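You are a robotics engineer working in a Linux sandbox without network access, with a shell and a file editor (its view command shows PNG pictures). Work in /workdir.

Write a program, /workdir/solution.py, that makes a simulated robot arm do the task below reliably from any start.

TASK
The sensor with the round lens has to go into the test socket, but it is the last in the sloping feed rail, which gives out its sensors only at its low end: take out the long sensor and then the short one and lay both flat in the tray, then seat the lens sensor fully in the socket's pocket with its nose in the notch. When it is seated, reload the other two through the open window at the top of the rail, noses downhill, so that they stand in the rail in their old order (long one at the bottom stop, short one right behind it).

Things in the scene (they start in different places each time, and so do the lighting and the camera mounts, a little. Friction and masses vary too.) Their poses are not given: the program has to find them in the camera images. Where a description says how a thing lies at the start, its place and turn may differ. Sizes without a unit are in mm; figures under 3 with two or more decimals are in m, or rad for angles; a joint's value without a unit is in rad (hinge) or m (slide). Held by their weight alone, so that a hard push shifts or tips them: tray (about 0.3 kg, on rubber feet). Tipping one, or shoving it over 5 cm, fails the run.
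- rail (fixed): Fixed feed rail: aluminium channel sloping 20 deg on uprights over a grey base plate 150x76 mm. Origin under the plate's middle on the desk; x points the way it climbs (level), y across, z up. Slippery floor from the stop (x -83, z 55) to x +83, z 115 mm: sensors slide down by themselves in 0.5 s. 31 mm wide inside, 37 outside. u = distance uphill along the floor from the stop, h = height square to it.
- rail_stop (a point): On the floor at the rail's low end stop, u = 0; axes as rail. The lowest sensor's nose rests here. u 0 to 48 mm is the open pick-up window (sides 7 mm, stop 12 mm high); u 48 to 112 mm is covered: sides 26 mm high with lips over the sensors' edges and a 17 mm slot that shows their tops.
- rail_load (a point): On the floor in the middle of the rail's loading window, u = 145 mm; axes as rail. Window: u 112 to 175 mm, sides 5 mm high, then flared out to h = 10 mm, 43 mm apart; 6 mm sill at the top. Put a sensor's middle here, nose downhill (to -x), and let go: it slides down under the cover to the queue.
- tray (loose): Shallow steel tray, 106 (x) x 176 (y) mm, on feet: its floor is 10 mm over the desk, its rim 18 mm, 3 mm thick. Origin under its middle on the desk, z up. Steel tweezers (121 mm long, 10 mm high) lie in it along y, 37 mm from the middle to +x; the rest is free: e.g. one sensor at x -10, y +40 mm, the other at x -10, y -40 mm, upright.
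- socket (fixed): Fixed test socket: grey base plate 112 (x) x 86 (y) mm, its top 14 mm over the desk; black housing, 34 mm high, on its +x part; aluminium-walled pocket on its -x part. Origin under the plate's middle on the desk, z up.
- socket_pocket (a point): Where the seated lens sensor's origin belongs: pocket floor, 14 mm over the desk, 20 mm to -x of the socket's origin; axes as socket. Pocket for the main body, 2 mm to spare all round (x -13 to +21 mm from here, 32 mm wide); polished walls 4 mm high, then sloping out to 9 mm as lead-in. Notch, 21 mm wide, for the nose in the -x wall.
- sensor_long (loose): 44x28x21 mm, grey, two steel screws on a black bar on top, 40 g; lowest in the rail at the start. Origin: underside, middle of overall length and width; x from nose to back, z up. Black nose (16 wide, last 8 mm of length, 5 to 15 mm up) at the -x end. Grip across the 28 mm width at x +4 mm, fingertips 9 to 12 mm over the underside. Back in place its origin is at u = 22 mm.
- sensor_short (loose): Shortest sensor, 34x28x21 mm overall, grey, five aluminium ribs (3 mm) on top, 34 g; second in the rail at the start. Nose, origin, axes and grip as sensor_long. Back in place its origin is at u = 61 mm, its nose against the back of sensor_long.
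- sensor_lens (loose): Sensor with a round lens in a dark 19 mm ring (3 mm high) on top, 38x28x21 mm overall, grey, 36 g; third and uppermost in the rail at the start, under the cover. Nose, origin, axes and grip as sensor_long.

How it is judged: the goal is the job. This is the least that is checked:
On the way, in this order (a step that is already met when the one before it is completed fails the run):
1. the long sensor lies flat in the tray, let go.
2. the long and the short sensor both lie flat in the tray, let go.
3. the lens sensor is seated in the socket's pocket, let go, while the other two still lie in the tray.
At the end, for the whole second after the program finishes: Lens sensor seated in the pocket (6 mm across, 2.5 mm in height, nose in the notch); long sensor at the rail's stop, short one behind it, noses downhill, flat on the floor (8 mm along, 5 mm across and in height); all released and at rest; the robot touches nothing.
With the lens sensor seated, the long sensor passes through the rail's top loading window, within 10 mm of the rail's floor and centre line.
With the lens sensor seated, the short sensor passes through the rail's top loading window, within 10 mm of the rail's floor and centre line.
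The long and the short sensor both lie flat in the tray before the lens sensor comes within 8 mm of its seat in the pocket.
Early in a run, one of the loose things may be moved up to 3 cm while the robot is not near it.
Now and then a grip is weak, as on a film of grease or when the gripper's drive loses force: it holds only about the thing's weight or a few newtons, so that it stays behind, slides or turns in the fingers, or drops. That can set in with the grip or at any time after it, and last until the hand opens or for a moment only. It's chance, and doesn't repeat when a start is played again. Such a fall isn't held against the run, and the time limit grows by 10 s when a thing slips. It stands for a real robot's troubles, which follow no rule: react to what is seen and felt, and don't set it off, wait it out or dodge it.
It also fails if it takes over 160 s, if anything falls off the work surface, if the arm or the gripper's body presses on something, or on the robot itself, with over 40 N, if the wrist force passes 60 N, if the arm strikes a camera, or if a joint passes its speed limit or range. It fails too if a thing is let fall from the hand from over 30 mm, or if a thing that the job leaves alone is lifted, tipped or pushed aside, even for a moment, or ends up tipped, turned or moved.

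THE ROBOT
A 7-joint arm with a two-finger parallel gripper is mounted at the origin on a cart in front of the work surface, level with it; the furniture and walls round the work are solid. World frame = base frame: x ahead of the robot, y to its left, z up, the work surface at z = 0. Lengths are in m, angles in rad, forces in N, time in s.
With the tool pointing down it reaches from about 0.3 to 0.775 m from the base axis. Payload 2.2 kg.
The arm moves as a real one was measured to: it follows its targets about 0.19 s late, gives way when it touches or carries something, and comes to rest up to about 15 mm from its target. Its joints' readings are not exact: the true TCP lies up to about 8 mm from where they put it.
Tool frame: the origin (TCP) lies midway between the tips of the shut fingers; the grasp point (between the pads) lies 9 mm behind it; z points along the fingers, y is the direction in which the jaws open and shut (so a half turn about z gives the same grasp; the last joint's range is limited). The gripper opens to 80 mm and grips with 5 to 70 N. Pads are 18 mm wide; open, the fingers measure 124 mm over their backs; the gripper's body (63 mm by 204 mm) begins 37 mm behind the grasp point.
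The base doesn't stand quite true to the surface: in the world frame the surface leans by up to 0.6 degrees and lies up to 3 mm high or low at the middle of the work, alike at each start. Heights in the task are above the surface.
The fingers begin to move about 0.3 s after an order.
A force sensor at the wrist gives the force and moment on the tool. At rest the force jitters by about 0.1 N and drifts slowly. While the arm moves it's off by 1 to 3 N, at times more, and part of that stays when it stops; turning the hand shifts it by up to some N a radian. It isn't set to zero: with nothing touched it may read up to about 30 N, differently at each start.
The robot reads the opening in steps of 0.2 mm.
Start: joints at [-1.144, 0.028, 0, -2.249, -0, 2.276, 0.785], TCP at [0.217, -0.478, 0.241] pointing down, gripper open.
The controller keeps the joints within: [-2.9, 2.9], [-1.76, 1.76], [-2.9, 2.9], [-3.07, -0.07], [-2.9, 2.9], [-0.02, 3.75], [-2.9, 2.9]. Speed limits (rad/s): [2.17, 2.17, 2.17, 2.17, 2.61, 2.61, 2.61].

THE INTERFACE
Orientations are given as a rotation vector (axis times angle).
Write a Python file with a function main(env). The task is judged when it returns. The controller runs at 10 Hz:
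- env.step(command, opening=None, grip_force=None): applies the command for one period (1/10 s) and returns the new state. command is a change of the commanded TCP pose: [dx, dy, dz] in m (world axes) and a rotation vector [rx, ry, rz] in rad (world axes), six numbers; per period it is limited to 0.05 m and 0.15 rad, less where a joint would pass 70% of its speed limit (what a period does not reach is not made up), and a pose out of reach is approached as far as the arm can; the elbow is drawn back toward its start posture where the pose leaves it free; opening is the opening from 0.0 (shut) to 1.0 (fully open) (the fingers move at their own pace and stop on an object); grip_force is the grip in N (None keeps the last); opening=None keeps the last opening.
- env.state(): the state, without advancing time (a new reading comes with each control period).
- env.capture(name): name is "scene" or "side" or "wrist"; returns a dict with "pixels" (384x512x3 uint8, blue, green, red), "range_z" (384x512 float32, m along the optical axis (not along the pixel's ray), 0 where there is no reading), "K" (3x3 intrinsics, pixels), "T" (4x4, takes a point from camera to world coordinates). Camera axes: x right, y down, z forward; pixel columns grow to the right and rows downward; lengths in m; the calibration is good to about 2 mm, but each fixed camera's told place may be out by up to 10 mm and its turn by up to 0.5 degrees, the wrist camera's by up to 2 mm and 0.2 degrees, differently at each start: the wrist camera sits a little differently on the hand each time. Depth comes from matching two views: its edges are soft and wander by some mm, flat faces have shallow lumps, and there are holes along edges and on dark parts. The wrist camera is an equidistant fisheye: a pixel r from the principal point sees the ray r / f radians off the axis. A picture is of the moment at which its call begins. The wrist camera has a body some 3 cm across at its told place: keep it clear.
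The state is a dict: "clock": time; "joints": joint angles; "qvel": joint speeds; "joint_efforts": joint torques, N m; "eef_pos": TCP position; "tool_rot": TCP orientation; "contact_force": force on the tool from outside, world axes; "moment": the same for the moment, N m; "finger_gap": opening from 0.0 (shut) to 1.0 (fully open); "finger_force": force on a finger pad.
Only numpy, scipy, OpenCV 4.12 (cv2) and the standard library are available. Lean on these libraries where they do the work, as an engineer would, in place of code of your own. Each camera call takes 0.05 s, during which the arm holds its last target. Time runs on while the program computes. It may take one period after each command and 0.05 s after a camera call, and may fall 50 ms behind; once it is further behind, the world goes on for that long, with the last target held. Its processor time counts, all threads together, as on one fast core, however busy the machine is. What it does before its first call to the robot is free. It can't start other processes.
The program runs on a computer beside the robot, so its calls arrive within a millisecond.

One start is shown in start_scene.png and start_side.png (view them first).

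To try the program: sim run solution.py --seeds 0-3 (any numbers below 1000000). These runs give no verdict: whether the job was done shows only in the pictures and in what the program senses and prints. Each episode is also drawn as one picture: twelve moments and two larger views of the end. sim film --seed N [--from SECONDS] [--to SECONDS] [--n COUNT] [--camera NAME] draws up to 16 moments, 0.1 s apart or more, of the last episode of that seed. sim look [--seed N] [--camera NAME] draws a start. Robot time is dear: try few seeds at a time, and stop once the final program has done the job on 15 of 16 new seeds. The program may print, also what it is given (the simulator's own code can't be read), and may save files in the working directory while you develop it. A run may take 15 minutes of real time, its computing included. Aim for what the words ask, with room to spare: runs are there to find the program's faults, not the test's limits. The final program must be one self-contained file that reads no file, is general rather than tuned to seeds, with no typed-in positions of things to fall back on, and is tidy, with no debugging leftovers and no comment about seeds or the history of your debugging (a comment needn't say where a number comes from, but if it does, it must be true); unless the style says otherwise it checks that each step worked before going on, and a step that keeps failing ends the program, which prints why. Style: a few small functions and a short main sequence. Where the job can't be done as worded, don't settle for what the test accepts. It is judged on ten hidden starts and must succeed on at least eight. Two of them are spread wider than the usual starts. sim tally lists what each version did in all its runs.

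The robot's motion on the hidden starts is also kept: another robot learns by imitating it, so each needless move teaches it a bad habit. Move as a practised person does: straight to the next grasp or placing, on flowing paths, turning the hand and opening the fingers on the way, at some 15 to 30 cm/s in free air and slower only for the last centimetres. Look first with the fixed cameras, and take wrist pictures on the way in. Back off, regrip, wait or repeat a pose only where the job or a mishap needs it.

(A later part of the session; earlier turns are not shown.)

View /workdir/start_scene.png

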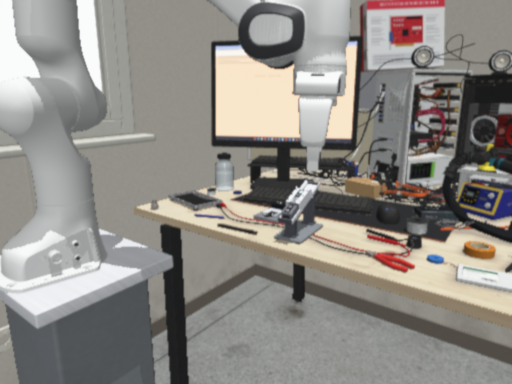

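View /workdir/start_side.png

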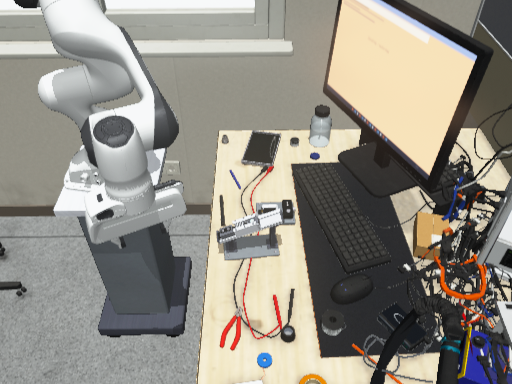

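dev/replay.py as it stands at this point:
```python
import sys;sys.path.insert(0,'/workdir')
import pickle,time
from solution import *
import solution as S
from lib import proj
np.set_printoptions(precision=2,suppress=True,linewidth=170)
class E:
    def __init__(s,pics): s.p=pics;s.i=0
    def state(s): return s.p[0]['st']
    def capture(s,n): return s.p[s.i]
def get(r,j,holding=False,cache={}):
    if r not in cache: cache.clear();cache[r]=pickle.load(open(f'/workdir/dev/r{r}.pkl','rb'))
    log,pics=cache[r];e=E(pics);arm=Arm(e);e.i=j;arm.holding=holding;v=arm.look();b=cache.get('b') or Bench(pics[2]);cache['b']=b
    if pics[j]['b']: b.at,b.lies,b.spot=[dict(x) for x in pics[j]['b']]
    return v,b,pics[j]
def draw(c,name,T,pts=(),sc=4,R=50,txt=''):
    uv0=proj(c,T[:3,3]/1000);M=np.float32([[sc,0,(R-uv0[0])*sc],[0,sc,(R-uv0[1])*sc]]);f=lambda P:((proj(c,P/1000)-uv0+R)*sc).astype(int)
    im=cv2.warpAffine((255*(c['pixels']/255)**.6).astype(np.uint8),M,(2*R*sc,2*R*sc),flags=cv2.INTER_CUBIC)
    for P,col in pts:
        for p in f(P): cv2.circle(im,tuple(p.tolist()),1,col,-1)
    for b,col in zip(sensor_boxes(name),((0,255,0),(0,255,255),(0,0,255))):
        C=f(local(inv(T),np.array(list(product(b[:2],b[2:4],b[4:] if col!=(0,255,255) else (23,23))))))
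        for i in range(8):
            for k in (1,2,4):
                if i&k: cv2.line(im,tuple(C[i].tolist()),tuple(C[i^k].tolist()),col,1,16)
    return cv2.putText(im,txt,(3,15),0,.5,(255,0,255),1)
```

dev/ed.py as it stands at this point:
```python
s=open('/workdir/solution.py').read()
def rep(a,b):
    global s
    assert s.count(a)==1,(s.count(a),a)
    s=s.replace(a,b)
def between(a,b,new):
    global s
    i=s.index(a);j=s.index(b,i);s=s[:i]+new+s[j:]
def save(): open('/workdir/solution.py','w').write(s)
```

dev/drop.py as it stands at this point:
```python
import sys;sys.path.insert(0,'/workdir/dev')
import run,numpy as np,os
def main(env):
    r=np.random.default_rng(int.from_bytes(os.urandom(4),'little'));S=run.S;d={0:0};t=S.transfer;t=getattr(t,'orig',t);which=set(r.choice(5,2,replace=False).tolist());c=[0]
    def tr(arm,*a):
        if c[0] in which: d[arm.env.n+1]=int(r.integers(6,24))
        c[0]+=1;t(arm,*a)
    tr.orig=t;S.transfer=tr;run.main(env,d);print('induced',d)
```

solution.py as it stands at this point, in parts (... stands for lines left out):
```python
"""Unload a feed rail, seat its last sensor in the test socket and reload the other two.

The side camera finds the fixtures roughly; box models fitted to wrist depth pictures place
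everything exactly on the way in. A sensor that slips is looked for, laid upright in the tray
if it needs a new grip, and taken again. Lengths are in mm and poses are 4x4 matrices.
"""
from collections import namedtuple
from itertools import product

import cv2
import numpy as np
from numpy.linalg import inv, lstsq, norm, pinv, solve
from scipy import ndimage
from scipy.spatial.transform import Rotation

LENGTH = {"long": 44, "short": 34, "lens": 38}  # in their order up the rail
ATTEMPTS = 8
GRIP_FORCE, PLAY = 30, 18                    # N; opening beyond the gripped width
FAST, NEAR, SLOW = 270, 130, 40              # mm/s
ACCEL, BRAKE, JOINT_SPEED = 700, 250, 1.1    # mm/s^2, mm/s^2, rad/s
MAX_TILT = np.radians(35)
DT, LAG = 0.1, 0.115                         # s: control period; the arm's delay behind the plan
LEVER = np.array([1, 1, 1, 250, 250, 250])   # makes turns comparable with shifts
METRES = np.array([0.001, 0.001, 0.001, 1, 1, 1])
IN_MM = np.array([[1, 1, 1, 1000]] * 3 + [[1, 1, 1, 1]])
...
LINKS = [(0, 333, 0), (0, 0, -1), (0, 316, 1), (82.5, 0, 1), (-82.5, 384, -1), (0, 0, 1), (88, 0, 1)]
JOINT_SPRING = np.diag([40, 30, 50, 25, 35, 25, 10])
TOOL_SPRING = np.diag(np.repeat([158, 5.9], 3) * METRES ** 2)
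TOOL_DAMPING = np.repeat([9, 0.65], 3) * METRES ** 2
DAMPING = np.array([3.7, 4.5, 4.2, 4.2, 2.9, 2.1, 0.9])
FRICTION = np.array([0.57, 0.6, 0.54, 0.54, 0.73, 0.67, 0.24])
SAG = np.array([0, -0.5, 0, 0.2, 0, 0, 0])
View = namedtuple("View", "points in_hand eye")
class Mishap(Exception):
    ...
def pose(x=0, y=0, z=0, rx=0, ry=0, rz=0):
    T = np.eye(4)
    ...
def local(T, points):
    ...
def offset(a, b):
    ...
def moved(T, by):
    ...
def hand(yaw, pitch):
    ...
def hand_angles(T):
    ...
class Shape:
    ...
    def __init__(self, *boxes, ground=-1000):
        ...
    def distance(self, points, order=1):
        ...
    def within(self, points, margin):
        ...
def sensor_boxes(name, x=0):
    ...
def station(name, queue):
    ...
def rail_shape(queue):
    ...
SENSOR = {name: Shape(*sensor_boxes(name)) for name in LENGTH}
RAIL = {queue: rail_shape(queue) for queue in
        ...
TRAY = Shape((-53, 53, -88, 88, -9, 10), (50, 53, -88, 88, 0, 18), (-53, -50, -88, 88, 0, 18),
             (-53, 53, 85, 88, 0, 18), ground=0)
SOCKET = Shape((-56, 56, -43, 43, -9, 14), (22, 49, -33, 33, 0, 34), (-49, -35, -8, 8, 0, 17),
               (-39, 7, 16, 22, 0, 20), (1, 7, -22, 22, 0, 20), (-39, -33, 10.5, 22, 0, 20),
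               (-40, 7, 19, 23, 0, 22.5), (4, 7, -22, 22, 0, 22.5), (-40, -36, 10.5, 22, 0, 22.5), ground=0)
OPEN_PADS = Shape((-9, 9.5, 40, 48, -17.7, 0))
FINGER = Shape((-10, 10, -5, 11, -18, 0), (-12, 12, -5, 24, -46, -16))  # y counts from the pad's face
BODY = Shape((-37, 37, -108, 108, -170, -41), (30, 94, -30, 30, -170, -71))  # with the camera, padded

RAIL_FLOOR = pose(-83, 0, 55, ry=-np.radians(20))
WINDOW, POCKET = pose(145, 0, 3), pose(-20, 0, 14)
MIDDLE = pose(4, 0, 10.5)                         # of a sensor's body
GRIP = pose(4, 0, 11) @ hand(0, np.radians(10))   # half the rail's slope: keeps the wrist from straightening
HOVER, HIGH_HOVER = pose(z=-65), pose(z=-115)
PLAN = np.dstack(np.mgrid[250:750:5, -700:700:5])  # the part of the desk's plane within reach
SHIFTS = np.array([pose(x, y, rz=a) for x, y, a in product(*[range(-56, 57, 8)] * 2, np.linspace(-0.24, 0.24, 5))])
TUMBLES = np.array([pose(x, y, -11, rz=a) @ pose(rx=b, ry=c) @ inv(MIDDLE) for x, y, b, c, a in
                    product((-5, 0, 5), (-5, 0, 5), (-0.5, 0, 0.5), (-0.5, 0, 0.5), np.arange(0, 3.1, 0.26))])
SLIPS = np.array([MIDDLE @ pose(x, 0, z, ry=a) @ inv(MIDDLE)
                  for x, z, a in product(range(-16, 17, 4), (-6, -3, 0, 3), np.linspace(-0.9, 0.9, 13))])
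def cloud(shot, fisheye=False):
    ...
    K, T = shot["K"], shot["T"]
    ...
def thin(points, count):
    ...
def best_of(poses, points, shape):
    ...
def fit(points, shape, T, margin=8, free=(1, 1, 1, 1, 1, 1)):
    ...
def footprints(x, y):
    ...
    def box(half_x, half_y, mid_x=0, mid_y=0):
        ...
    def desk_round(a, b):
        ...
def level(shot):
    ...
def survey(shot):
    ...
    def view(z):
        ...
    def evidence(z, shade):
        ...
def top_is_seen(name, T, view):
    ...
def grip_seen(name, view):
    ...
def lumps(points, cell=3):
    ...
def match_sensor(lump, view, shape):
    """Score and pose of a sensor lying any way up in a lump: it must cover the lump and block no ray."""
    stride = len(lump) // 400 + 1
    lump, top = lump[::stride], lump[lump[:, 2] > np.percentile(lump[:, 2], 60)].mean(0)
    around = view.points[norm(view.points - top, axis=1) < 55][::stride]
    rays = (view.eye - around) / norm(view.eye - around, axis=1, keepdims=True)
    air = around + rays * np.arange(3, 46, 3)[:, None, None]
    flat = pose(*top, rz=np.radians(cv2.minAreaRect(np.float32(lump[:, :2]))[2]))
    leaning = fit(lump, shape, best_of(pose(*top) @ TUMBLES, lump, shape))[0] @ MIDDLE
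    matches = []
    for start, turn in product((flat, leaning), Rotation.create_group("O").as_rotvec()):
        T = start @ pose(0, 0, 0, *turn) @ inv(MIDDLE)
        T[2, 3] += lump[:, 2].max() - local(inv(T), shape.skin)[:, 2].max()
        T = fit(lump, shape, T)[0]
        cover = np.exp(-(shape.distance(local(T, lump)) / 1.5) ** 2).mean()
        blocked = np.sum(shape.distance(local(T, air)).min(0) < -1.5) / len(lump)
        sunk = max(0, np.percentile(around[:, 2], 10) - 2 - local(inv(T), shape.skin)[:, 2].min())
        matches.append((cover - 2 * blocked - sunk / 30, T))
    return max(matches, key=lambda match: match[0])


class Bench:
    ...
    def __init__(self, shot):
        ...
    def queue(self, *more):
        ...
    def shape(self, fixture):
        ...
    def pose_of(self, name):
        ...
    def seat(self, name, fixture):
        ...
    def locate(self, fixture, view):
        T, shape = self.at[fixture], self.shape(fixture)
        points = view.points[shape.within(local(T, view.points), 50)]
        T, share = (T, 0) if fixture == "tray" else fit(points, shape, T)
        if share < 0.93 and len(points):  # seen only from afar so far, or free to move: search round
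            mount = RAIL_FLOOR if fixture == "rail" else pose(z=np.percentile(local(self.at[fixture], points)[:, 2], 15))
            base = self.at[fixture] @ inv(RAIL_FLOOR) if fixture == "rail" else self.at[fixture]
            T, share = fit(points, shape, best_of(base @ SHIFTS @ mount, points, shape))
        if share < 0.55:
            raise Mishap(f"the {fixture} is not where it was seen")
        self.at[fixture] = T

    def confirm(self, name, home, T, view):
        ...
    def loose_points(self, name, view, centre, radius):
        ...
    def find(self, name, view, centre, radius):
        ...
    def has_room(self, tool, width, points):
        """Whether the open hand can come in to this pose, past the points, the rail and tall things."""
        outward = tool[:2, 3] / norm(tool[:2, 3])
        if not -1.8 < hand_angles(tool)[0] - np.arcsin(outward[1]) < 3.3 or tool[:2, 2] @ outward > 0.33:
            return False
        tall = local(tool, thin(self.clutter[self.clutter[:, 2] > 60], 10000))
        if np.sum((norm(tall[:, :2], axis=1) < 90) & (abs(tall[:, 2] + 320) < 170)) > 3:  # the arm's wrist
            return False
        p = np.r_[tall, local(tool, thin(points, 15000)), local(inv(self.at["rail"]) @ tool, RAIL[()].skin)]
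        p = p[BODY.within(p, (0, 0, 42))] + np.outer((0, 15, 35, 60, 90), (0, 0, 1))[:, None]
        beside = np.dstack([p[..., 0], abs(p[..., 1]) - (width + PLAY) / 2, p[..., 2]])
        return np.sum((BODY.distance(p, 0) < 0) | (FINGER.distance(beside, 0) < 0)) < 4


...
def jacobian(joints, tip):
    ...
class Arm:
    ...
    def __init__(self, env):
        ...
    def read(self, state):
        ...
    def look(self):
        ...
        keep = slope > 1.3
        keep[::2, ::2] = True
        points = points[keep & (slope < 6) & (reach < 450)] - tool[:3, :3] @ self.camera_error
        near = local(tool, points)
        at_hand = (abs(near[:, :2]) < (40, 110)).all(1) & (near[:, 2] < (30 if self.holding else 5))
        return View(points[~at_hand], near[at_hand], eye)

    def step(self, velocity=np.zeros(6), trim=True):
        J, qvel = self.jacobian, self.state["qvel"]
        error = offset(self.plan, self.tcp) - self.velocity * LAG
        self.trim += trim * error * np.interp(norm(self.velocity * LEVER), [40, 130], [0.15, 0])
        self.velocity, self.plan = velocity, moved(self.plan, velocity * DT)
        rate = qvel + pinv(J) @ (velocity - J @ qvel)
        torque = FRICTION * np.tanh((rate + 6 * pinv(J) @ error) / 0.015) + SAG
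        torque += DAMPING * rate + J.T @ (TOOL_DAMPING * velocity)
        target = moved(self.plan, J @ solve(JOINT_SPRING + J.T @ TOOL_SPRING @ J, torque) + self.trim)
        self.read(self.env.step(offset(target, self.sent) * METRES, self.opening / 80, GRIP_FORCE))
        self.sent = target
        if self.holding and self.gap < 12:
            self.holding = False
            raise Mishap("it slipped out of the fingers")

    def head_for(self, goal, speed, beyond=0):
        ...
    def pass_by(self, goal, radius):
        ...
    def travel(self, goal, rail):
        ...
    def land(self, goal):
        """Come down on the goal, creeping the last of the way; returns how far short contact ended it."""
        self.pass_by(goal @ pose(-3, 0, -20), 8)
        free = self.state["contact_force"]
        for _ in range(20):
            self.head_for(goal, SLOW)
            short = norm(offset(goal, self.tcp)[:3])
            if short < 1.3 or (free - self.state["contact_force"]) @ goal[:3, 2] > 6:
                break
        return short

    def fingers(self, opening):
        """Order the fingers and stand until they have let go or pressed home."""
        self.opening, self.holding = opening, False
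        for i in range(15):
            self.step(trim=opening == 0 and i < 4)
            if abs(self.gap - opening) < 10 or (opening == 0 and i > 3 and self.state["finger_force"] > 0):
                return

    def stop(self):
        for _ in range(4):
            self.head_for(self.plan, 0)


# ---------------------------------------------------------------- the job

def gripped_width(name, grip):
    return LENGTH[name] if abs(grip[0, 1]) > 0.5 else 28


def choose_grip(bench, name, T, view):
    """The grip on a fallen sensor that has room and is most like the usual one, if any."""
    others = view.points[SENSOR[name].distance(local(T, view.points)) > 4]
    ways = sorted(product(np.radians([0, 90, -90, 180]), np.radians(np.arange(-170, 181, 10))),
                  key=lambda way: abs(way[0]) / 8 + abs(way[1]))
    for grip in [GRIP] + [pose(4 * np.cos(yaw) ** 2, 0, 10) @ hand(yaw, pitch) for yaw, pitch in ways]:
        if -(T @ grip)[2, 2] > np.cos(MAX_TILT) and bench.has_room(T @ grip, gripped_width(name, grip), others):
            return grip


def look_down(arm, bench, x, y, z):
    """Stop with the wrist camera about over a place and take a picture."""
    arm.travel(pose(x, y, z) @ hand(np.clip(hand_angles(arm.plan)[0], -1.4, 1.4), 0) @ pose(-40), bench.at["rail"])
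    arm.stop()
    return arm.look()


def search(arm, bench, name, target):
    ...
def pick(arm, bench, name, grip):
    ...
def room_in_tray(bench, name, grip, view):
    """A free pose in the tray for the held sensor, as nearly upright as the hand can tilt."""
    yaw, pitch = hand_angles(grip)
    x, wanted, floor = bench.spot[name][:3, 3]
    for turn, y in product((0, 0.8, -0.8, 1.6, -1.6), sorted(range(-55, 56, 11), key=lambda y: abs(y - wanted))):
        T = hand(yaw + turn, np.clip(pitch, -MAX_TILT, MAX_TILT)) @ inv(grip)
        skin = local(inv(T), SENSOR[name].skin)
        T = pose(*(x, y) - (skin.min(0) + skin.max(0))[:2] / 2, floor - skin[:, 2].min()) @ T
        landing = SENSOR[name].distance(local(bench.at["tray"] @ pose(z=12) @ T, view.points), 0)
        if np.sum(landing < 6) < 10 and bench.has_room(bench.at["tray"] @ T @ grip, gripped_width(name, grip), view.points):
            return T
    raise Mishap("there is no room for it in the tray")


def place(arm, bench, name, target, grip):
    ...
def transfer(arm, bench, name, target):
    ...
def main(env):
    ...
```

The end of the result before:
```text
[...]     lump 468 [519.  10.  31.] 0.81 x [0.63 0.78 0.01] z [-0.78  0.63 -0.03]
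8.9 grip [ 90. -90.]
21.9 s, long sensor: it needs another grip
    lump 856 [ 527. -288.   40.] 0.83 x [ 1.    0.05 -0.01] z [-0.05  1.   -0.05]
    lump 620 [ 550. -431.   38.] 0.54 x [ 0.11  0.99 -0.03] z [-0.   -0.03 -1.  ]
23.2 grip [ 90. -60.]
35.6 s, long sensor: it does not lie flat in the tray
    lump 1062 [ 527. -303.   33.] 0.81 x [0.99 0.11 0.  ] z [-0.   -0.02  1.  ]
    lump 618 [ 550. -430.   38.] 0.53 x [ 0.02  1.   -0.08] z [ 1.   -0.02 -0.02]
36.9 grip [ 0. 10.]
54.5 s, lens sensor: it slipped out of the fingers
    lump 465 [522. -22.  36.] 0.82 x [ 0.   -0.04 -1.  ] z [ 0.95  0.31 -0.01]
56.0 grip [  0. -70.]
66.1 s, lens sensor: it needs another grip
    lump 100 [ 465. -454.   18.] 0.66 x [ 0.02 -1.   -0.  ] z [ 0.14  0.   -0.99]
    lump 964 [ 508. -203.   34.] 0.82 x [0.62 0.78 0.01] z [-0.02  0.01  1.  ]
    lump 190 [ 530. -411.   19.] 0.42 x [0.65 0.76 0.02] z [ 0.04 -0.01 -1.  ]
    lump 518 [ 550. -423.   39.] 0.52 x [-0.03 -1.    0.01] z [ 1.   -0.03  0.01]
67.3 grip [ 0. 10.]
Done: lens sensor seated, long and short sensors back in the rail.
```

```bash
cd /workdir; cat > dev/t4.py <<'E'
from replay import *
ims=[]
for a in sys.argv[1:]:
    r,t=a.split(':');pics=pickle.load(open(f'dev/r{r}.pkl','rb'))[1];j=[j for j,c in enumerate(pics) if abs(c['st']['clock']-float(t))<.11][0]
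    v,b,c=get(r,j);name=[n for n in LENGTH if n not in b.lies][0];sc,T=b.find(name,v,v.eye[:2],90);ims.append(c['pixels'])
    print(a,name,'in rail frame',(RAIL_FLOOR@inv(b.at['rail'])@T)[:3,3],'tray',(inv(b.at['tray'])@T)[:3,3])
    others=v.points[SENSOR[name].distance(local(T,v.points))>4]
    for yaw,pitch in product((0,90,-90,180),range(-170,181,10)):
        g=pose(4*np.cos(np.radians(yaw))**2,0,10)@hand(*np.radians([yaw,pitch]));tool=T@g
        if -tool[2,2]<np.cos(np.radians(45)) or abs(tool[2,1])>.6: continue
        o=tool[:2,3]/norm(tool[:2,3]);w=gripped_width(name,g);tall=local(tool,thin(b.clutter[b.clutter[:,2]>60],10000));out=[]
        for p in (tall,local(tool,thin(others,15000)),local(inv(b.at['rail'])@tool,RAIL[()].skin)):
            p=p[BODY.within(p,(0,0,42))]+np.outer((0,15,35,60,90),(0,0,1))[:,None];bs=np.dstack([p[...,0],abs(p[...,1])-(w+PLAY)/2,p[...,2]])
            out+=[(int((BODY.distance(p,0)<0).sum()),int((FINGER.distance(bs,0)<0).sum()))]
        print('  ',yaw,pitch,'relyaw %.1f out %.2f'%(hand_angles(tool)[0]-np.arcsin(o[1]),tool[:2,2]@o),'wrist',np.sum((norm(tall[:,:2],axis=1)<90)&(abs(tall[:,2]+320)<170)),out)
cv2.imwrite('dev/a.png',np.hstack(ims))
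E
python3 dev/t4.py 15:17.2 16:19.1 18:43.2
```

View /workdir/dev/a.png

```text
15:17.2 short in rail frame [30.11 76.31 12.84] tray [  27.04 -261.89   10.72]
   90 -130 relyaw -0.8 out 0.49 wrist 0 [(0, 0), (187, 0), (0, 0)]
   90 -120 relyaw -0.8 out 0.39 wrist 0 [(0, 0), (88, 0), (41, 0)]
   90 -110 relyaw -0.8 out 0.28 wrist 0 [(0, 0), (106, 0), (234, 0)]
   90 -100 relyaw -0.8 out 0.17 wrist 0 [(0, 0), (917, 0), (1437, 0)]
   90 -90 relyaw -0.8 out 0.04 wrist 0 [(0, 0), (2626, 0), (3736, 0)]
   90 -80 relyaw -0.8 out -0.08 wrist 0 [(0, 0), (4268, 0), (7644, 0)]
   90 -70 relyaw -0.8 out -0.20 wrist 0 [(0, 0), (6511, 112), (11035, 182)]
   90 -60 relyaw -0.8 out -0.32 wrist 0 [(0, 0), (8291, 409), (13714, 910)]
   90 -50 relyaw -0.8 out -0.42 wrist 0 [(0, 0), (7946, 985), (13907, 982)]
   -90 50 relyaw 2.4 out -0.42 wrist 0 [(0, 0), (7946, 985), (13907, 982)]
   -90 60 relyaw 2.4 out -0.32 wrist 0 [(0, 0), (8121, 409), (12511, 910)]
   -90 70 relyaw 2.4 out -0.20 wrist 0 [(0, 0), (4585, 112), (8681, 182)]
   -90 80 relyaw 2.4 out -0.08 wrist 0 [(0, 0), (1904, 0), (4629, 0)]
   -90 90 relyaw 2.4 out 0.04 wrist 0 [(0, 0), (1097, 0), (2056, 0)]
   -90 100 relyaw 2.4 out 0.17 wrist 0 [(0, 0), (393, 0), (812, 0)]
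   -90 110 relyaw 2.4 out 0.28 wrist 0 [(0, 0), (70, 0), (193, 0)]
   -90 120 relyaw 2.4 out 0.39 wrist 0 [(0, 0), (88, 0), (41, 0)]
   -90 130 relyaw 2.4 out 0.49 wrist 0 [(0, 0), (227, 0), (0, 0)]
16:19.1 short in rail frame [-131.51   48.27   14.8 ] tray [-194.46 -465.86   10.16]
   90 -130 relyaw -1.7 out -0.05 wrist 0 [(0, 0), (1585, 0), (2524, 0)]
   90 -120 relyaw -1.7 out -0.04 wrist 0 [(0, 0), (1661, 0), (2508, 0)]
   90 -110 relyaw -1.7 out -0.02 wrist 0 [(0, 0), (1669, 0), (1879, 0)]
   90 -100 relyaw -1.7 out 0.00 wrist 0 [(0, 0), (1444, 0), (908, 0)]
   90 -90 relyaw -1.7 out 0.02 wrist 0 [(0, 0), (988, 0), (490, 0)]
   90 -80 relyaw -1.7 out 0.04 wrist 0 [(0, 0), (540, 0), (222, 0)]
   90 -70 relyaw -1.7 out 0.06 wrist 0 [(0, 0), (180, 0), (83, 0)]
   90 -60 relyaw -1.7 out 0.07 wrist 0 [(0, 0), (49, 0), (10, 0)]
   90 -50 relyaw -1.7 out 0.09 wrist 0 [(0, 0), (1, 0), (0, 0)]
   -90 50 relyaw 1.5 out 0.09 wrist 0 [(0, 0), (1, 0), (0, 0)]
   -90 60 relyaw 1.5 out 0.07 wrist 0 [(0, 0), (49, 0), (10, 0)]
   -90 70 relyaw 1.5 out 0.06 wrist 0 [(0, 0), (180, 0), (83, 0)]
   -90 80 relyaw 1.5 out 0.04 wrist 0 [(0, 0), (540, 0), (222, 0)]
   -90 90 relyaw 1.5 out 0.02 wrist 0 [(0, 0), (988, 0), (490, 0)]
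   -90 100 relyaw 1.5 out 0.00 wrist 0 [(0, 0), (1444, 0), (908, 0)]
   -90 110 relyaw 1.5 out -0.02 wrist 0 [(0, 0), (1669, 0), (1879, 0)]
   -90 120 relyaw 1.5 out -0.04 wrist 0 [(0, 0), (1661, 0), (2508, 0)]
   -90 130 relyaw 1.5 out -0.05 wrist 0 [(0, 0), (1585, 0), (2524, 0)]
18:43.2 long in rail frame [ 60.74 -62.76  20.28] tray [90.62 94.47 23.45]
   0 -170 relyaw -0.3 out -0.15 wrist 0 [(0, 0), (4076, 87), (5319, 193)]
   0 -160 relyaw -0.3 out -0.31 wrist 0 [(0, 0), (3009, 18), (3809, 44)]
   0 -150 relyaw -0.3 out -0.47 wrist 91 [(0, 0), (1226, 12), (1816, 0)]
   0 -140 relyaw -0.3 out -0.61 wrist 684 [(0, 0), (33, 14), (144, 0)]
   0 140 relyaw -0.3 out 0.63 wrist 0 [(0, 0), (2408, 17), (9166, 241)]
   0 150 relyaw -0.3 out 0.50 wrist 0 [(0, 0), (3224, 49), (8163, 228)]
   0 160 relyaw -0.3 out 0.34 wrist 0 [(0, 0), (3935, 95), (7042, 248)]
   0 170 relyaw -0.3 out 0.18 wrist 0 [(0, 0), (4696, 56), (6748, 228)]
   0 180 relyaw -0.3 out 0.02 wrist 0 [(0, 0), (4861, 71), (6575, 216)]
   90 -170 relyaw -1.8 out 0.06 wrist 0 [(0, 0), (0, 3), (0, 0)]
   90 -160 relyaw -1.8 out 0.11 wrist 0 [(0, 0), (0, 6), (0, 0)]
   90 -150 relyaw -1.8 out 0.15 wrist 0 [(0, 0), (0, 9), (0, 0)]
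   90 -140 relyaw -1.8 out 0.18 wrist 0 [(0, 0), (82, 15), (0, 0)]
   90 140 relyaw -1.8 out -0.16 wrist 0 [(0, 0), (7803, 689), (15966, 1049)]
   90 150 relyaw -1.8 out -0.12 wrist 0 [(0, 0), (7883, 738), (15570, 1031)]
   90 160 relyaw -1.8 out -0.08 wrist 0 [(0, 0), (5201, 293), (8925, 566)]
   90 170 relyaw -1.8 out -0.03 wrist 0 [(0, 0), (2088, 1), (5493, 0)]
   90 180 relyaw -1.8 out 0.02 wrist 0 [(0, 0), (0, 1), (0, 0)]
   -90 -170 relyaw 1.3 out -0.03 wrist 0 [(0, 0), (4366, 1), (8085, 0)]
   -90 -160 relyaw 1.3 out -0.08 wrist 0 [(0, 0), (6129, 293), (10877, 566)]
   -90 -150 relyaw 1.3 out -0.12 wrist 0 [(0, 0), (7883, 738), (15570, 1031)]
   -90 -140 relyaw 1.3 out -0.16 wrist 0 [(0, 0), (7653, 689), (15788, 1049)]
   -90 140 relyaw 1.3 out 0.18 wrist 0 [(0, 0), (25, 15), (0, 0)]
   -90 150 relyaw 1.3 out 0.15 wrist 0 [(0, 0), (56, 9), (55, 0)]
   -90 160 relyaw 1.3 out 0.11 wrist 0 [(0, 0), (487, 6), (550, 0)]
   -90 170 relyaw 1.3 out 0.06 wrist 0 [(0, 0), (1579, 3), (1486, 0)]
   -90 180 relyaw 1.3 out 0.02 wrist 0 [(0, 0), (2762, 1), (3331, 0)]
   180 -170 relyaw 2.9 out 0.18 wrist 0 [(0, 0), (4696, 56), (6748, 228)]
   180 -160 relyaw 2.9 out 0.34 wrist 0 [(0, 0), (3935, 95), (7042, 248)]
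   180 -150 relyaw 2.9 out 0.50 wrist 0 [(0, 0), (3224, 49), (8163, 228)]
   180 -140 relyaw 2.9 out 0.63 wrist 0 [(0, 0), (2417, 17), (9166, 241)]
   180 140 relyaw 2.9 out -0.61 wrist 684 [(0, 0), (0, 14), (144, 0)]
   180 150 relyaw 2.9 out -0.47 wrist 91 [(0, 0), (1226, 12), (1816, 0)]
   180 160 relyaw 2.9 out -0.31 wrist 0 [(0, 0), (3009, 18), (3809, 44)]
   180 170 relyaw 2.9 out -0.15 wrist 0 [(0, 0), (4076, 87), (5319, 193)]
   180 180 relyaw 2.9 out 0.02 wrist 0 [(0, 0), (4861, 71), (6575, 216)]
```

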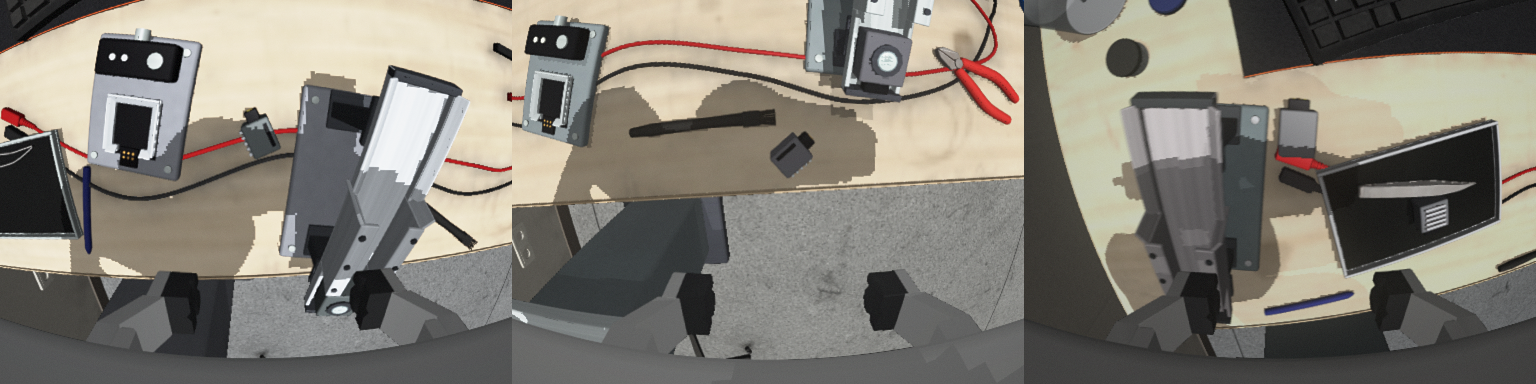

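```bash
cd /workdir/dev; python3 - <<'E'
from ed import *
between("def gripped_width","def look_down",'''def gripped_width(name, grip):
    return abs(grip[:3, 1]) @ (LENGTH[name], 28, 24)


def choose_grip(bench, name, T, view):
    """The first grip on a fallen sensor that has room, if need be a little askew; None if there is none."""
    others = view.points[SENSOR[name].distance(local(T, view.points)) > 4]
    askew = (inv(T) @ moved(T @ grip, [0, 0, 0, 0, 0, skew]) for grip in GRIPS for skew in (-0.3, 0.3))
    for grip in chain(GRIPS, askew):
        if -(T @ grip)[2, 2] > np.cos(MAX_TILT) and bench.has_room(T @ grip, gripped_width(name, grip), others):
            return grip


''')
rep("import product","import chain, product")
rep("HOVER, HIGH_HOVER =",'''GRIPS = [GRIP] + sorted(  # across width, length and height; those that set it down most upright come first
    (pose(4 * (jaws[0, 0] > 0.5 or jaws[0, 0] < -0.5), 0, 10) @ jaws @ hand(0, pitch)
     for jaws in [pose(rz=a) for a in np.radians([0, 90, -90, 180])] + [pose(rx=a) for a in np.radians([90, -90])]
     for pitch in np.radians(range(-170, 181, 10))),
    key=lambda grip: np.arccos(-grip[2, 2].clip(-1, 1)) + grip[1, 1] / 5 + 2 * abs(grip[2, 1]))
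HOVER, HIGH_HOVER =''')
rep("4 * (jaws[0, 0] > 0.5 or jaws[0, 0] < -0.5)","4 * abs(jaws[0, 0])")
between("        outward = tool[:2, 3]","        tall = ",'''        bearing = np.arctan2(tool[1, 3], tool[0, 3])
        outward, sideways, _ = local(pose(rz=bearing), tool[None, :3, 2])[0]
        last_joint = np.pi / 4 + bearing - hand_angles(tool)[0] - 2 * sideways  # roughly
        if abs(last_joint) > 2.75 or outward > 0.33:  # pointing outward would straighten the wrist
            return False
''')
rep("    yaw, pitch = hand_angles(grip)\n","    yaw, pitch = hand_angles(grip) if abs(grip[2, 1]) < 0.7 else (0, 0)\n")
rep('''    return max(matches, key=lambda match: match[0])


class''','''    score, T = max(matches, key=lambda match: match[0])
    seen = np.mean(KDTree(local(T, lump)).query(shape.skin)[0] < 3)
    return score * min(1, seen / 0.25), T


class''')
rep("from scipy.spatial.transform","from scipy.spatial import KDTree\nfrom scipy.spatial.transform")
between("        free = self.state[\"contact_force\"]","    def stop",'''        free = self.state["contact_force"]
        for _ in range(20):
            self.head_for(goal, SLOW)
            short = norm(offset(goal, self.tcp)[:3])
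            pressed = (free - self.state["contact_force"]) @ goal[:3, 2] > 6
            if short < 2.2 or pressed:
                break
        self.plan, self.velocity = self.tcp if pressed else goal, np.zeros(6)
        return short

    def fingers(self, opening):
        """Order the fingers, settle while they get going and wait until they have let go or pressed home."""
        self.opening, self.holding = opening, False
        for i in range(15):
            self.step(np.zeros(6), trim=0 < i < 4)
            if abs(self.gap - opening) < 10 or (opening == 0 and i > 3 and self.state["finger_force"] > 0):
                return

''')
rep("def step(self, velocity=np.zeros(6), trim","def step(self, velocity, trim")
between("        T, shape = self.at[fixture], self.shape(fixture)","        if share < 0.55",'''        """Correct a fixture's pose, searching round about if it is loose or does not fit at once."""
        guess, shape = self.at[fixture], self.shape(fixture)
        points = view.points[shape.within(local(guess, view.points), 50)]
        T, share = (guess, 0) if fixture == "tray" else fit(points, shape, guess)
        if share < 0.93 and len(points):
            if fixture == "rail":
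                starts = guess @ inv(RAIL_FLOOR) @ SHIFTS @ RAIL_FLOOR
            else:
                starts = guess @ SHIFTS @ pose(z=np.percentile(local(guess, points)[:, 2], 15))
            T, share = fit(points, shape, best_of(starts, points, shape))
''')
save()
E
cd ..; cat > dev/t5.py <<'E'
from replay import *
import inspect
src=inspect.getsource(S.match_sensor).replace("    return score *","    print('   ',lump.mean(0).round(),round(score,2),round(seen,2))\n    return score *");exec(src,S.__dict__)
for a in sys.argv[1:]:
    r,t=a.split(':');pics=pickle.load(open(f'dev/r{r}.pkl','rb'))[1]
    for j,c in enumerate(pics):
      if c['who']=='look_down' and abs(c['st']['clock']-float(t))<5:
        v,b,c=get(r,j);name=[n for n in LENGTH if n not in b.lies][0];sc,T=b.find(name,v,v.eye[:2],250);t0=time.time();g=choose_grip(b,name,T,v)
        print(a,j,name,None if g is None else (g[:3,1],np.degrees(hand_angles(T@g))),round(time.time()-t0,2))
E
OMP_NUM_THREADS=1 python3 dev/t5.py 15:17.2 16:19.1 18:43.2 20:37 19:8| grep -vE "\] (-|0.[0-3])"
```

```text
    [ 474. -229.   28.] 0.8 0.37
15:17.2 7 short (array([ 0.96, -0.01,  0.3 ]), array([-87.54, -27.83])) 0.1
    [ 384. -273.   27.] 0.62 0.2
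    [ 476. -232.   30.] 0.86 0.26
15:17.2 8 short (array([-0.96,  0.02,  0.29]), array([92.11, 13.42])) 0.2
    [ 473. -226.   28.] 0.76 0.38
15:17.2 9 short (array([0.96, 0.01, 0.3 ]), array([-84.84, -30.83])) 0.08
    [ 384. -276.   25.] 0.51 0.23
    [ 476. -231.   30.] 0.81 0.32
15:17.2 10 short (array([-0.96, -0.01, -0.3 ]), array([89.18, 31.42])) 0.1
    [ 373. -386.   27.] 0.88 0.37
16:19.1 7 short (array([-0., -0., -1.]), array([127.81,  -9.97])) 0.04
    [ 371. -388.   28.] 0.88 0.36
    [ 448. -426.   18.] 0.43 0.14
16:19.1 8 short (array([-0., -0., -1.]), array([127.29,  -8.83])) 0.03
    [ 373. -384.   27.] 0.85 0.41
    [ 434. -435.   90.] 0.46 0.1
16:19.1 9 short (array([ 0., -0., -1.]), array([128.04,  18.38])) 0.03
    [ 371. -387.   29.] 0.86 0.34
16:19.1 10 short (array([-0., -0., -1.]), array([128.81, -10.51])) 0.04
    [449.  78.  25.] 0.67 0.11
    [543.   6.  24.] 0.82 0.39
18:43.2 15 long (array([ 1., -0., -0.]), array([-103.07,    8.55])) 0.05
    [539.   3.  25.] 0.84 0.23
18:43.2 16 long (array([ 1., -0., -0.]), array([-103.66,   10.74])) 0.04
    [446.  78.  21.] 0.61 0.09
    [543.   8.  24.] 0.84 0.38
    [558.  53.  21.] 0.43 0.1
18:43.2 17 long (array([ 1., -0., -0.]), array([-104.71,   10.48])) 0.05
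    [452.  85.  31.] 0.67 0.24
    [518.  91. 110.] 0.73 0.08
    [543.   3.  23.] 0.82 0.4
18:43.2 18 long (array([ 1., -0., -0.]), array([-103.77,    9.4 ])) 0.05
    [492.  76.  24.] 0.83 0.35
    [494. 161.  32.] 0.59 0.16
    [524. 186.  93.] 0.82 0.12
20:37 15 long (array([ 1., -0., -0.]), array([-121.35,   20.47])) 0.03
    [491.  77.  25.] 0.85 0.35
    [528. 185.  95.] 0.47 0.09
    [596. 159.  40.] 0.55 0.23
20:37 16 long (array([ 1., -0., -0.]), array([-119.42,   29.3 ])) 0.02
    [ 446. -255.   22.] 0.83 0.45
    [ 504. -121.   36.] 0.75 0.22
19:8 4 long (array([ 0., -1.,  0.]), array([51.58, 10.42])) 0.01
    [ 445. -255.   23.] 0.8 0.38
19:8 5 long (array([ 0., -1.,  0.]), array([52.86, 10.54])) 0.01
```

```bash
cd /workdir; sed -i 's|seen / 0.25|seen / 0.3|' solution.py; sim run dev/drop.py --seeds 12,13,15,107,111,117,118,132 | grep -v drawn; for i in $(seq 23 30); do echo == $i; grep -E "lump.*\] 0.[5-9]|grip|sensor" dev/r$i.txt; done
```

```text
seed 12: ran (84.27 s, 4.62 s of it while the program computed)
  peaks (forces smoothed over 0.04 s; joint_speed as a share of its limit): {'wrist_N': 3.01, 'joint_speed': 0.63}
  printed:
    29.9 s, long sensor: it slipped out of the fingers
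    43.0 s, long sensor: it needs another grip
    55.2 s, long sensor: it does not lie flat in the tray
    71.0 s, short sensor: it slipped out of the fingers
    Done: lens sensor seated, long and short sensors back in the rail.
    weak 34 [(4.8, 23.8), (4.9, 23.6), (5.0, 23.6)] (21.3, 2.7)
    log 26
    induced {0: 0, 4: 21, 8: 15}
seed 13: ran (34.95 s, 6.45 s of it while the program computed)
  peaks (forces smoothed over 0.04 s; joint_speed as a share of its limit): {'wrist_N': 6.47, 'joint_speed': 0.38}
  printed:
    5.7 s, long sensor: it slipped out of the fingers
    25.3 s, short sensor: it slipped out of the fingers
    Stopped: the short sensor is nowhere to be seen
    weak 1 [(24.5, 3.0)] (24.5, 3.0)
    log 24
    induced {0: 0, 1: 11, 3: 9}
seed 15: ran (78.72 s, 5.17 s of it while the program computed)
  peaks (forces smoothed over 0.04 s; joint_speed as a share of its limit): {'wrist_N': 7.27, 'joint_speed': 0.61}
  printed:
    30.2 s, long sensor: it slipped out of the fingers
    47.9 s, long sensor: it needs another grip
    63.6 s, short sensor: it slipped out of the fingers
    Done: lens sensor seated, long and short sensors back in the rail.
    weak 114 [(20.5, 18.4), (20.6, 18.0), (20.7, 18.0)] (75.6, 24.3)
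    log 27
    induced {0: 0, 4: 18, 7: 16}
seed 107: ran (15.02 s, 3.02 s of it while the program computed)
  peaks (forces smoothed over 0.04 s; joint_speed as a share of its limit): {'wrist_N': 1.79, 'joint_speed': 0.35}
  printed:
    6.6 s, long sensor: it slipped out of the fingers
    Stopped: the long sensor is nowhere to be seen
    log 23
    induced {0: 0, 1: 17}
seed 111: ran (126.52 s, 10.93 s of it while the program computed)
  peaks (forces smoothed over 0.04 s; joint_speed as a share of its limit): {'wrist_N': 6.95, 'joint_speed': 0.63}
  printed:
    13.7 s, short sensor: it slipped out of the fingers
    29.7 s, short sensor: it needs another grip
    41.4 s, short sensor: it needs another grip
    54.6 s, short sensor: it needs another grip
    77.3 s, long sensor: it slipped out of the fingers
    90.1 s, long sensor: it needs another grip
    103.5 s, long sensor: it needs another grip
    Done: lens sensor seated, long and short sensors back in the rail.
    weak 2 [(51.4, 9.5), (51.5, 2.6)] (51.5, 2.6)
    log 28
    induced {0: 0, 2: 14, 8: 19}
seed 117: ran (18.23 s, 5.33 s of it while the program computed)
  peaks (forces smoothed over 0.04 s; joint_speed as a share of its limit): {'wrist_N': 1.94, 'joint_speed': 0.42}
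  printed:
    6.9 s, long sensor: it slipped out of the fingers
    Stopped: the long sensor is nowhere to be seen
    log 25
    induced {0: 0, 1: 7}
seed 118: stopped at 160.01 s: out of time (160.01 s, 4.78 s of it while the program computed)
  peaks (forces smoothed over 0.04 s; joint_speed as a share of its limit): {'wrist_N': 2.27, 'joint_speed': 0.52}
  printed:
    7.2 s, long sensor: it slipped out of the fingers
    20.8 s, long sensor: it needs another grip
    ~^^^^^^^^^^^^^^^^^^^^^^^^^^^^^^^^^^^^^^^^^^^^^^^^^^^^^^^^^^^^^^^^^^^^^^^^^^^^
      File "/workdir/solution.py", line 431, in step
        self.read(self.env.step(offset(target, self.sent) * METRES, self.opening / 80, GRIP_FORCE))
                  ~~~~~~~~~~~~~^^^^^^^^^^^^^^^^^^^^^^^^^^^^^^^^^^^^^^^^^^^^^^^^^^^^^^^^^^^^^^^^^^^
      File "/workdir/dev/run.py", line 15, in step
        st=s.e.step(c,o,g);a=sys._getframe(1).f_locals['self'];s.log.append((np.array(c),o,st,a.plan,a.trim.copy()));return st
    Over: ended
    
    log 30
    induced {0: 0, 1: 11}
seed 132: ran (89.8 s, 7.9 s of it while the program computed)
  peaks (forces smoothed over 0.04 s; joint_speed as a share of its limit): {'wrist_N': 3.56, 'joint_speed': 0.59}
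  printed:
    5.6 s, long sensor: it slipped out of the fingers
    19.6 s, long sensor: it needs another grip
    32.0 s, long sensor: it needs another grip
    42.5 s, long sensor: it needs another grip
    77.9 s, short sensor: it slipped out of the fingers
    Done: lens sensor seated, long and short sensors back in the rail.
    weak 29 [(37.9, 5.7), (47.5, 13.6), (47.6, 13.4)] (50.2, 13.4)
    log 29
    induced {0: 0, 1: 7, 9: 7}
8 run
== 23
6.6 s, long sensor: it slipped out of the fingers
    lump 842 [ 513. -162.   37.] 0.51 x [ 0.14 -0.99  0.06] z [0.11 0.08 0.99]
Stopped: the long sensor is nowhere to be seen
== 24
5.7 s, long sensor: it slipped out of the fingers
    lump 660 [ 474. -329.   23.] 0.82 x [ 0.46  0.89 -0.01] z [0.01 0.01 1.  ]
    lump 813 [ 475. -331.   23.] 0.83 x [ 0.45  0.89 -0.01] z [-0.02  0.01  1.  ]
10.5 grip [ 0. 10.]
25.3 s, short sensor: it slipped out of the fingers
Stopped: the short sensor is nowhere to be seen
== 25
6.9 s, long sensor: it slipped out of the fingers
    lump 1148 [418. 181.  93.] 0.59 x [ 0.97 -0.09  0.24] z [-0.22  0.19  0.96]
Stopped: the long sensor is nowhere to be seen
== 26
29.9 s, long sensor: it slipped out of the fingers
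    lump 647 [ 552. -269.   23.] 0.82 x [ 0.1  -1.    0.01] z [-0.02 -0.02 -1.  ]
30.9 grip [  90. -150.]
43.0 s, long sensor: it needs another grip
    lump 885 [434.  87.  42.] 0.77 x [ 1.   -0.05  0.01] z [0.05 1.   0.03]
44.3 grip [ 90. -60.]
55.2 s, long sensor: it does not lie flat in the tray
    lump 1186 [435.  95.  35.] 0.82 x [ 1.   -0.05 -0.01] z [ 0.   -0.03  1.  ]
56.5 grip [ 0. 10.]
71.0 s, short sensor: it slipped out of the fingers
    lump 244 [358. -47.  23.] 0.84 x [ 0.86 -0.51  0.04] z [-0.    0.08  1.  ]
    lump 687 [352. -41.  25.] 0.79 x [ 0.88 -0.46  0.03] z [-0.05 -0.03  1.  ]
74.3 grip [ 0. 10.]
Done: lens sensor seated, long and short sensors back in the rail.
== 27
30.2 s, long sensor: it slipped out of the fingers
    lump 444 [ 478. -132.   40.] 0.81 x [-0.  0. -1.] z [-0.57 -0.82  0.  ]
    lump 686 [ 477. -140.   52.] 0.82 x [ 0.    0.02 -1.  ] z [-0.59 -0.81 -0.01]
33.1 grip [  0. -60.]
47.9 s, long sensor: it needs another grip
    lump 1044 [ 460. -163.   33.] 0.82 x [ 0.6   0.8  -0.01] z [0.   0.01 1.  ]
49.2 grip [ 0. 10.]
63.6 s, short sensor: it slipped out of the fingers
    lump 310 [ 578. -140.   26.] 0.79 x [-0.02  1.   -0.04] z [-0.05  0.04  1.  ]
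    lump 723 [ 579. -145.   25.] 0.79 x [-0.07  1.   -0.  ] z [0.01 0.01 1.  ]
66.7 grip [ 0. 10.]
Done: lens sensor seated, long and short sensors back in the rail.
== 28
13.7 s, short sensor: it slipped out of the fingers
    lump 593 [ 449. -183.   31.] 0.78 x [0.16 0.99 0.  ] z [ 0.04 -0.   -1.  ]
18.3 grip [  0. 170.]
29.7 s, short sensor: it needs another grip
    lump 797 [ 419. -147.   32.] 0.84 x [-0.99 -0.13  0.  ] z [-0.    0.03 -1.  ]
30.9 grip [   0. -150.]
41.4 s, short sensor: it needs another grip
    lump 858 [ 420. -142.   41.] 0.86 x [ 0.04  0.02 -1.  ] z [0.6  0.8  0.04]
42.7 grip [  0. -60.]
54.6 s, short sensor: it needs another grip
    lump 1308 [ 422. -140.   34.] 0.79 x [ 0.56  0.83 -0.01] z [0.01 0.01 1.  ]
55.9 grip [ 0. 10.]
77.3 s, long sensor: it slipped out of the fingers
    lump 500 [ 515. -362.   29.] 0.85 x [-0.3   0.96  0.01] z [ 0.95  0.3  -0.02]
    lump 708 [ 515. -365.   29.] 0.85 x [-0.34  0.94 -0.01] z [0.94 0.34 0.01]
79.4 grip [ -21. -139.]
90.1 s, long sensor: it needs another grip
    lump 765 [417. -94.  41.] 0.84 x [-1.   -0.06 -0.01] z [-0.06  1.    0.  ]
90.8 grip [-90. -60.]
103.5 s, long sensor: it needs another grip
    lump 994 [419. -87.  33.] 0.82 x [ 0.03 -1.   -0.01] z [-0.04 -0.01  1.  ]
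105.9 grip [ 0. 10.]
Done: lens sensor seated, long and short sensors back in the rail.
== 29
5.6 s, long sensor: it slipped out of the fingers
    lump 427 [ 373. -423.   23.] 0.83 x [-0.6  -0.8  -0.01] z [ 0.02 -0.01 -1.  ]
    lump 750 [ 373. -425.   22.] 0.86 x [-0.66 -0.75  0.01] z [ 0.01 -0.03 -1.  ]
9.4 grip [  0. 150.]
19.6 s, long sensor: it needs another grip
    lump 772 [ 458. -164.   33.] 0.86 x [-0.98 -0.2  -0.  ] z [ 0.    0.01 -1.  ]
20.9 grip [   0. -150.]
32.0 s, long sensor: it needs another grip
    lump 788 [ 462. -178.   51.] 0.76 x [-0.   -0.02 -1.  ] z [ 0.58  0.82 -0.02]
33.2 grip [  0. -60.]
42.5 s, long sensor: it needs another grip
    lump 1126 [ 469. -164.   33.] 0.82 x [ 0.68  0.74 -0.03] z [0.02 0.01 1.  ]
43.7 grip [ 0. 10.]
77.9 s, short sensor: it slipped out of the fingers
    lump 670 [ 488. -222.   31.] 0.79 x [1.   0.   0.01] z [-0.01  0.06  1.  ]
79.0 grip [ 0. 10.]
Done: lens sensor seated, long and short sensors back in the rail.
== 30
7.2 s, long sensor: it slipped out of the fingers
    lump 474 [516.  82.  40.] 0.84 x [-0.03 -0.01 -1.  ] z [ 0.94  0.34 -0.03]
8.6 grip [-21. -39.]
20.8 s, long sensor: it needs another grip
    lump 632 [ 496. -491.   50.] 0.75 x [-0.   -0.01 -1.  ] z [ 0.02 -1.    0.01]
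    lump 171 [ 539. -268.   27.] 0.52 x [ 0.27 -0.96  0.  ] z [ 0.96  0.27 -0.02]
21.5 grip [  0. -60.]
```

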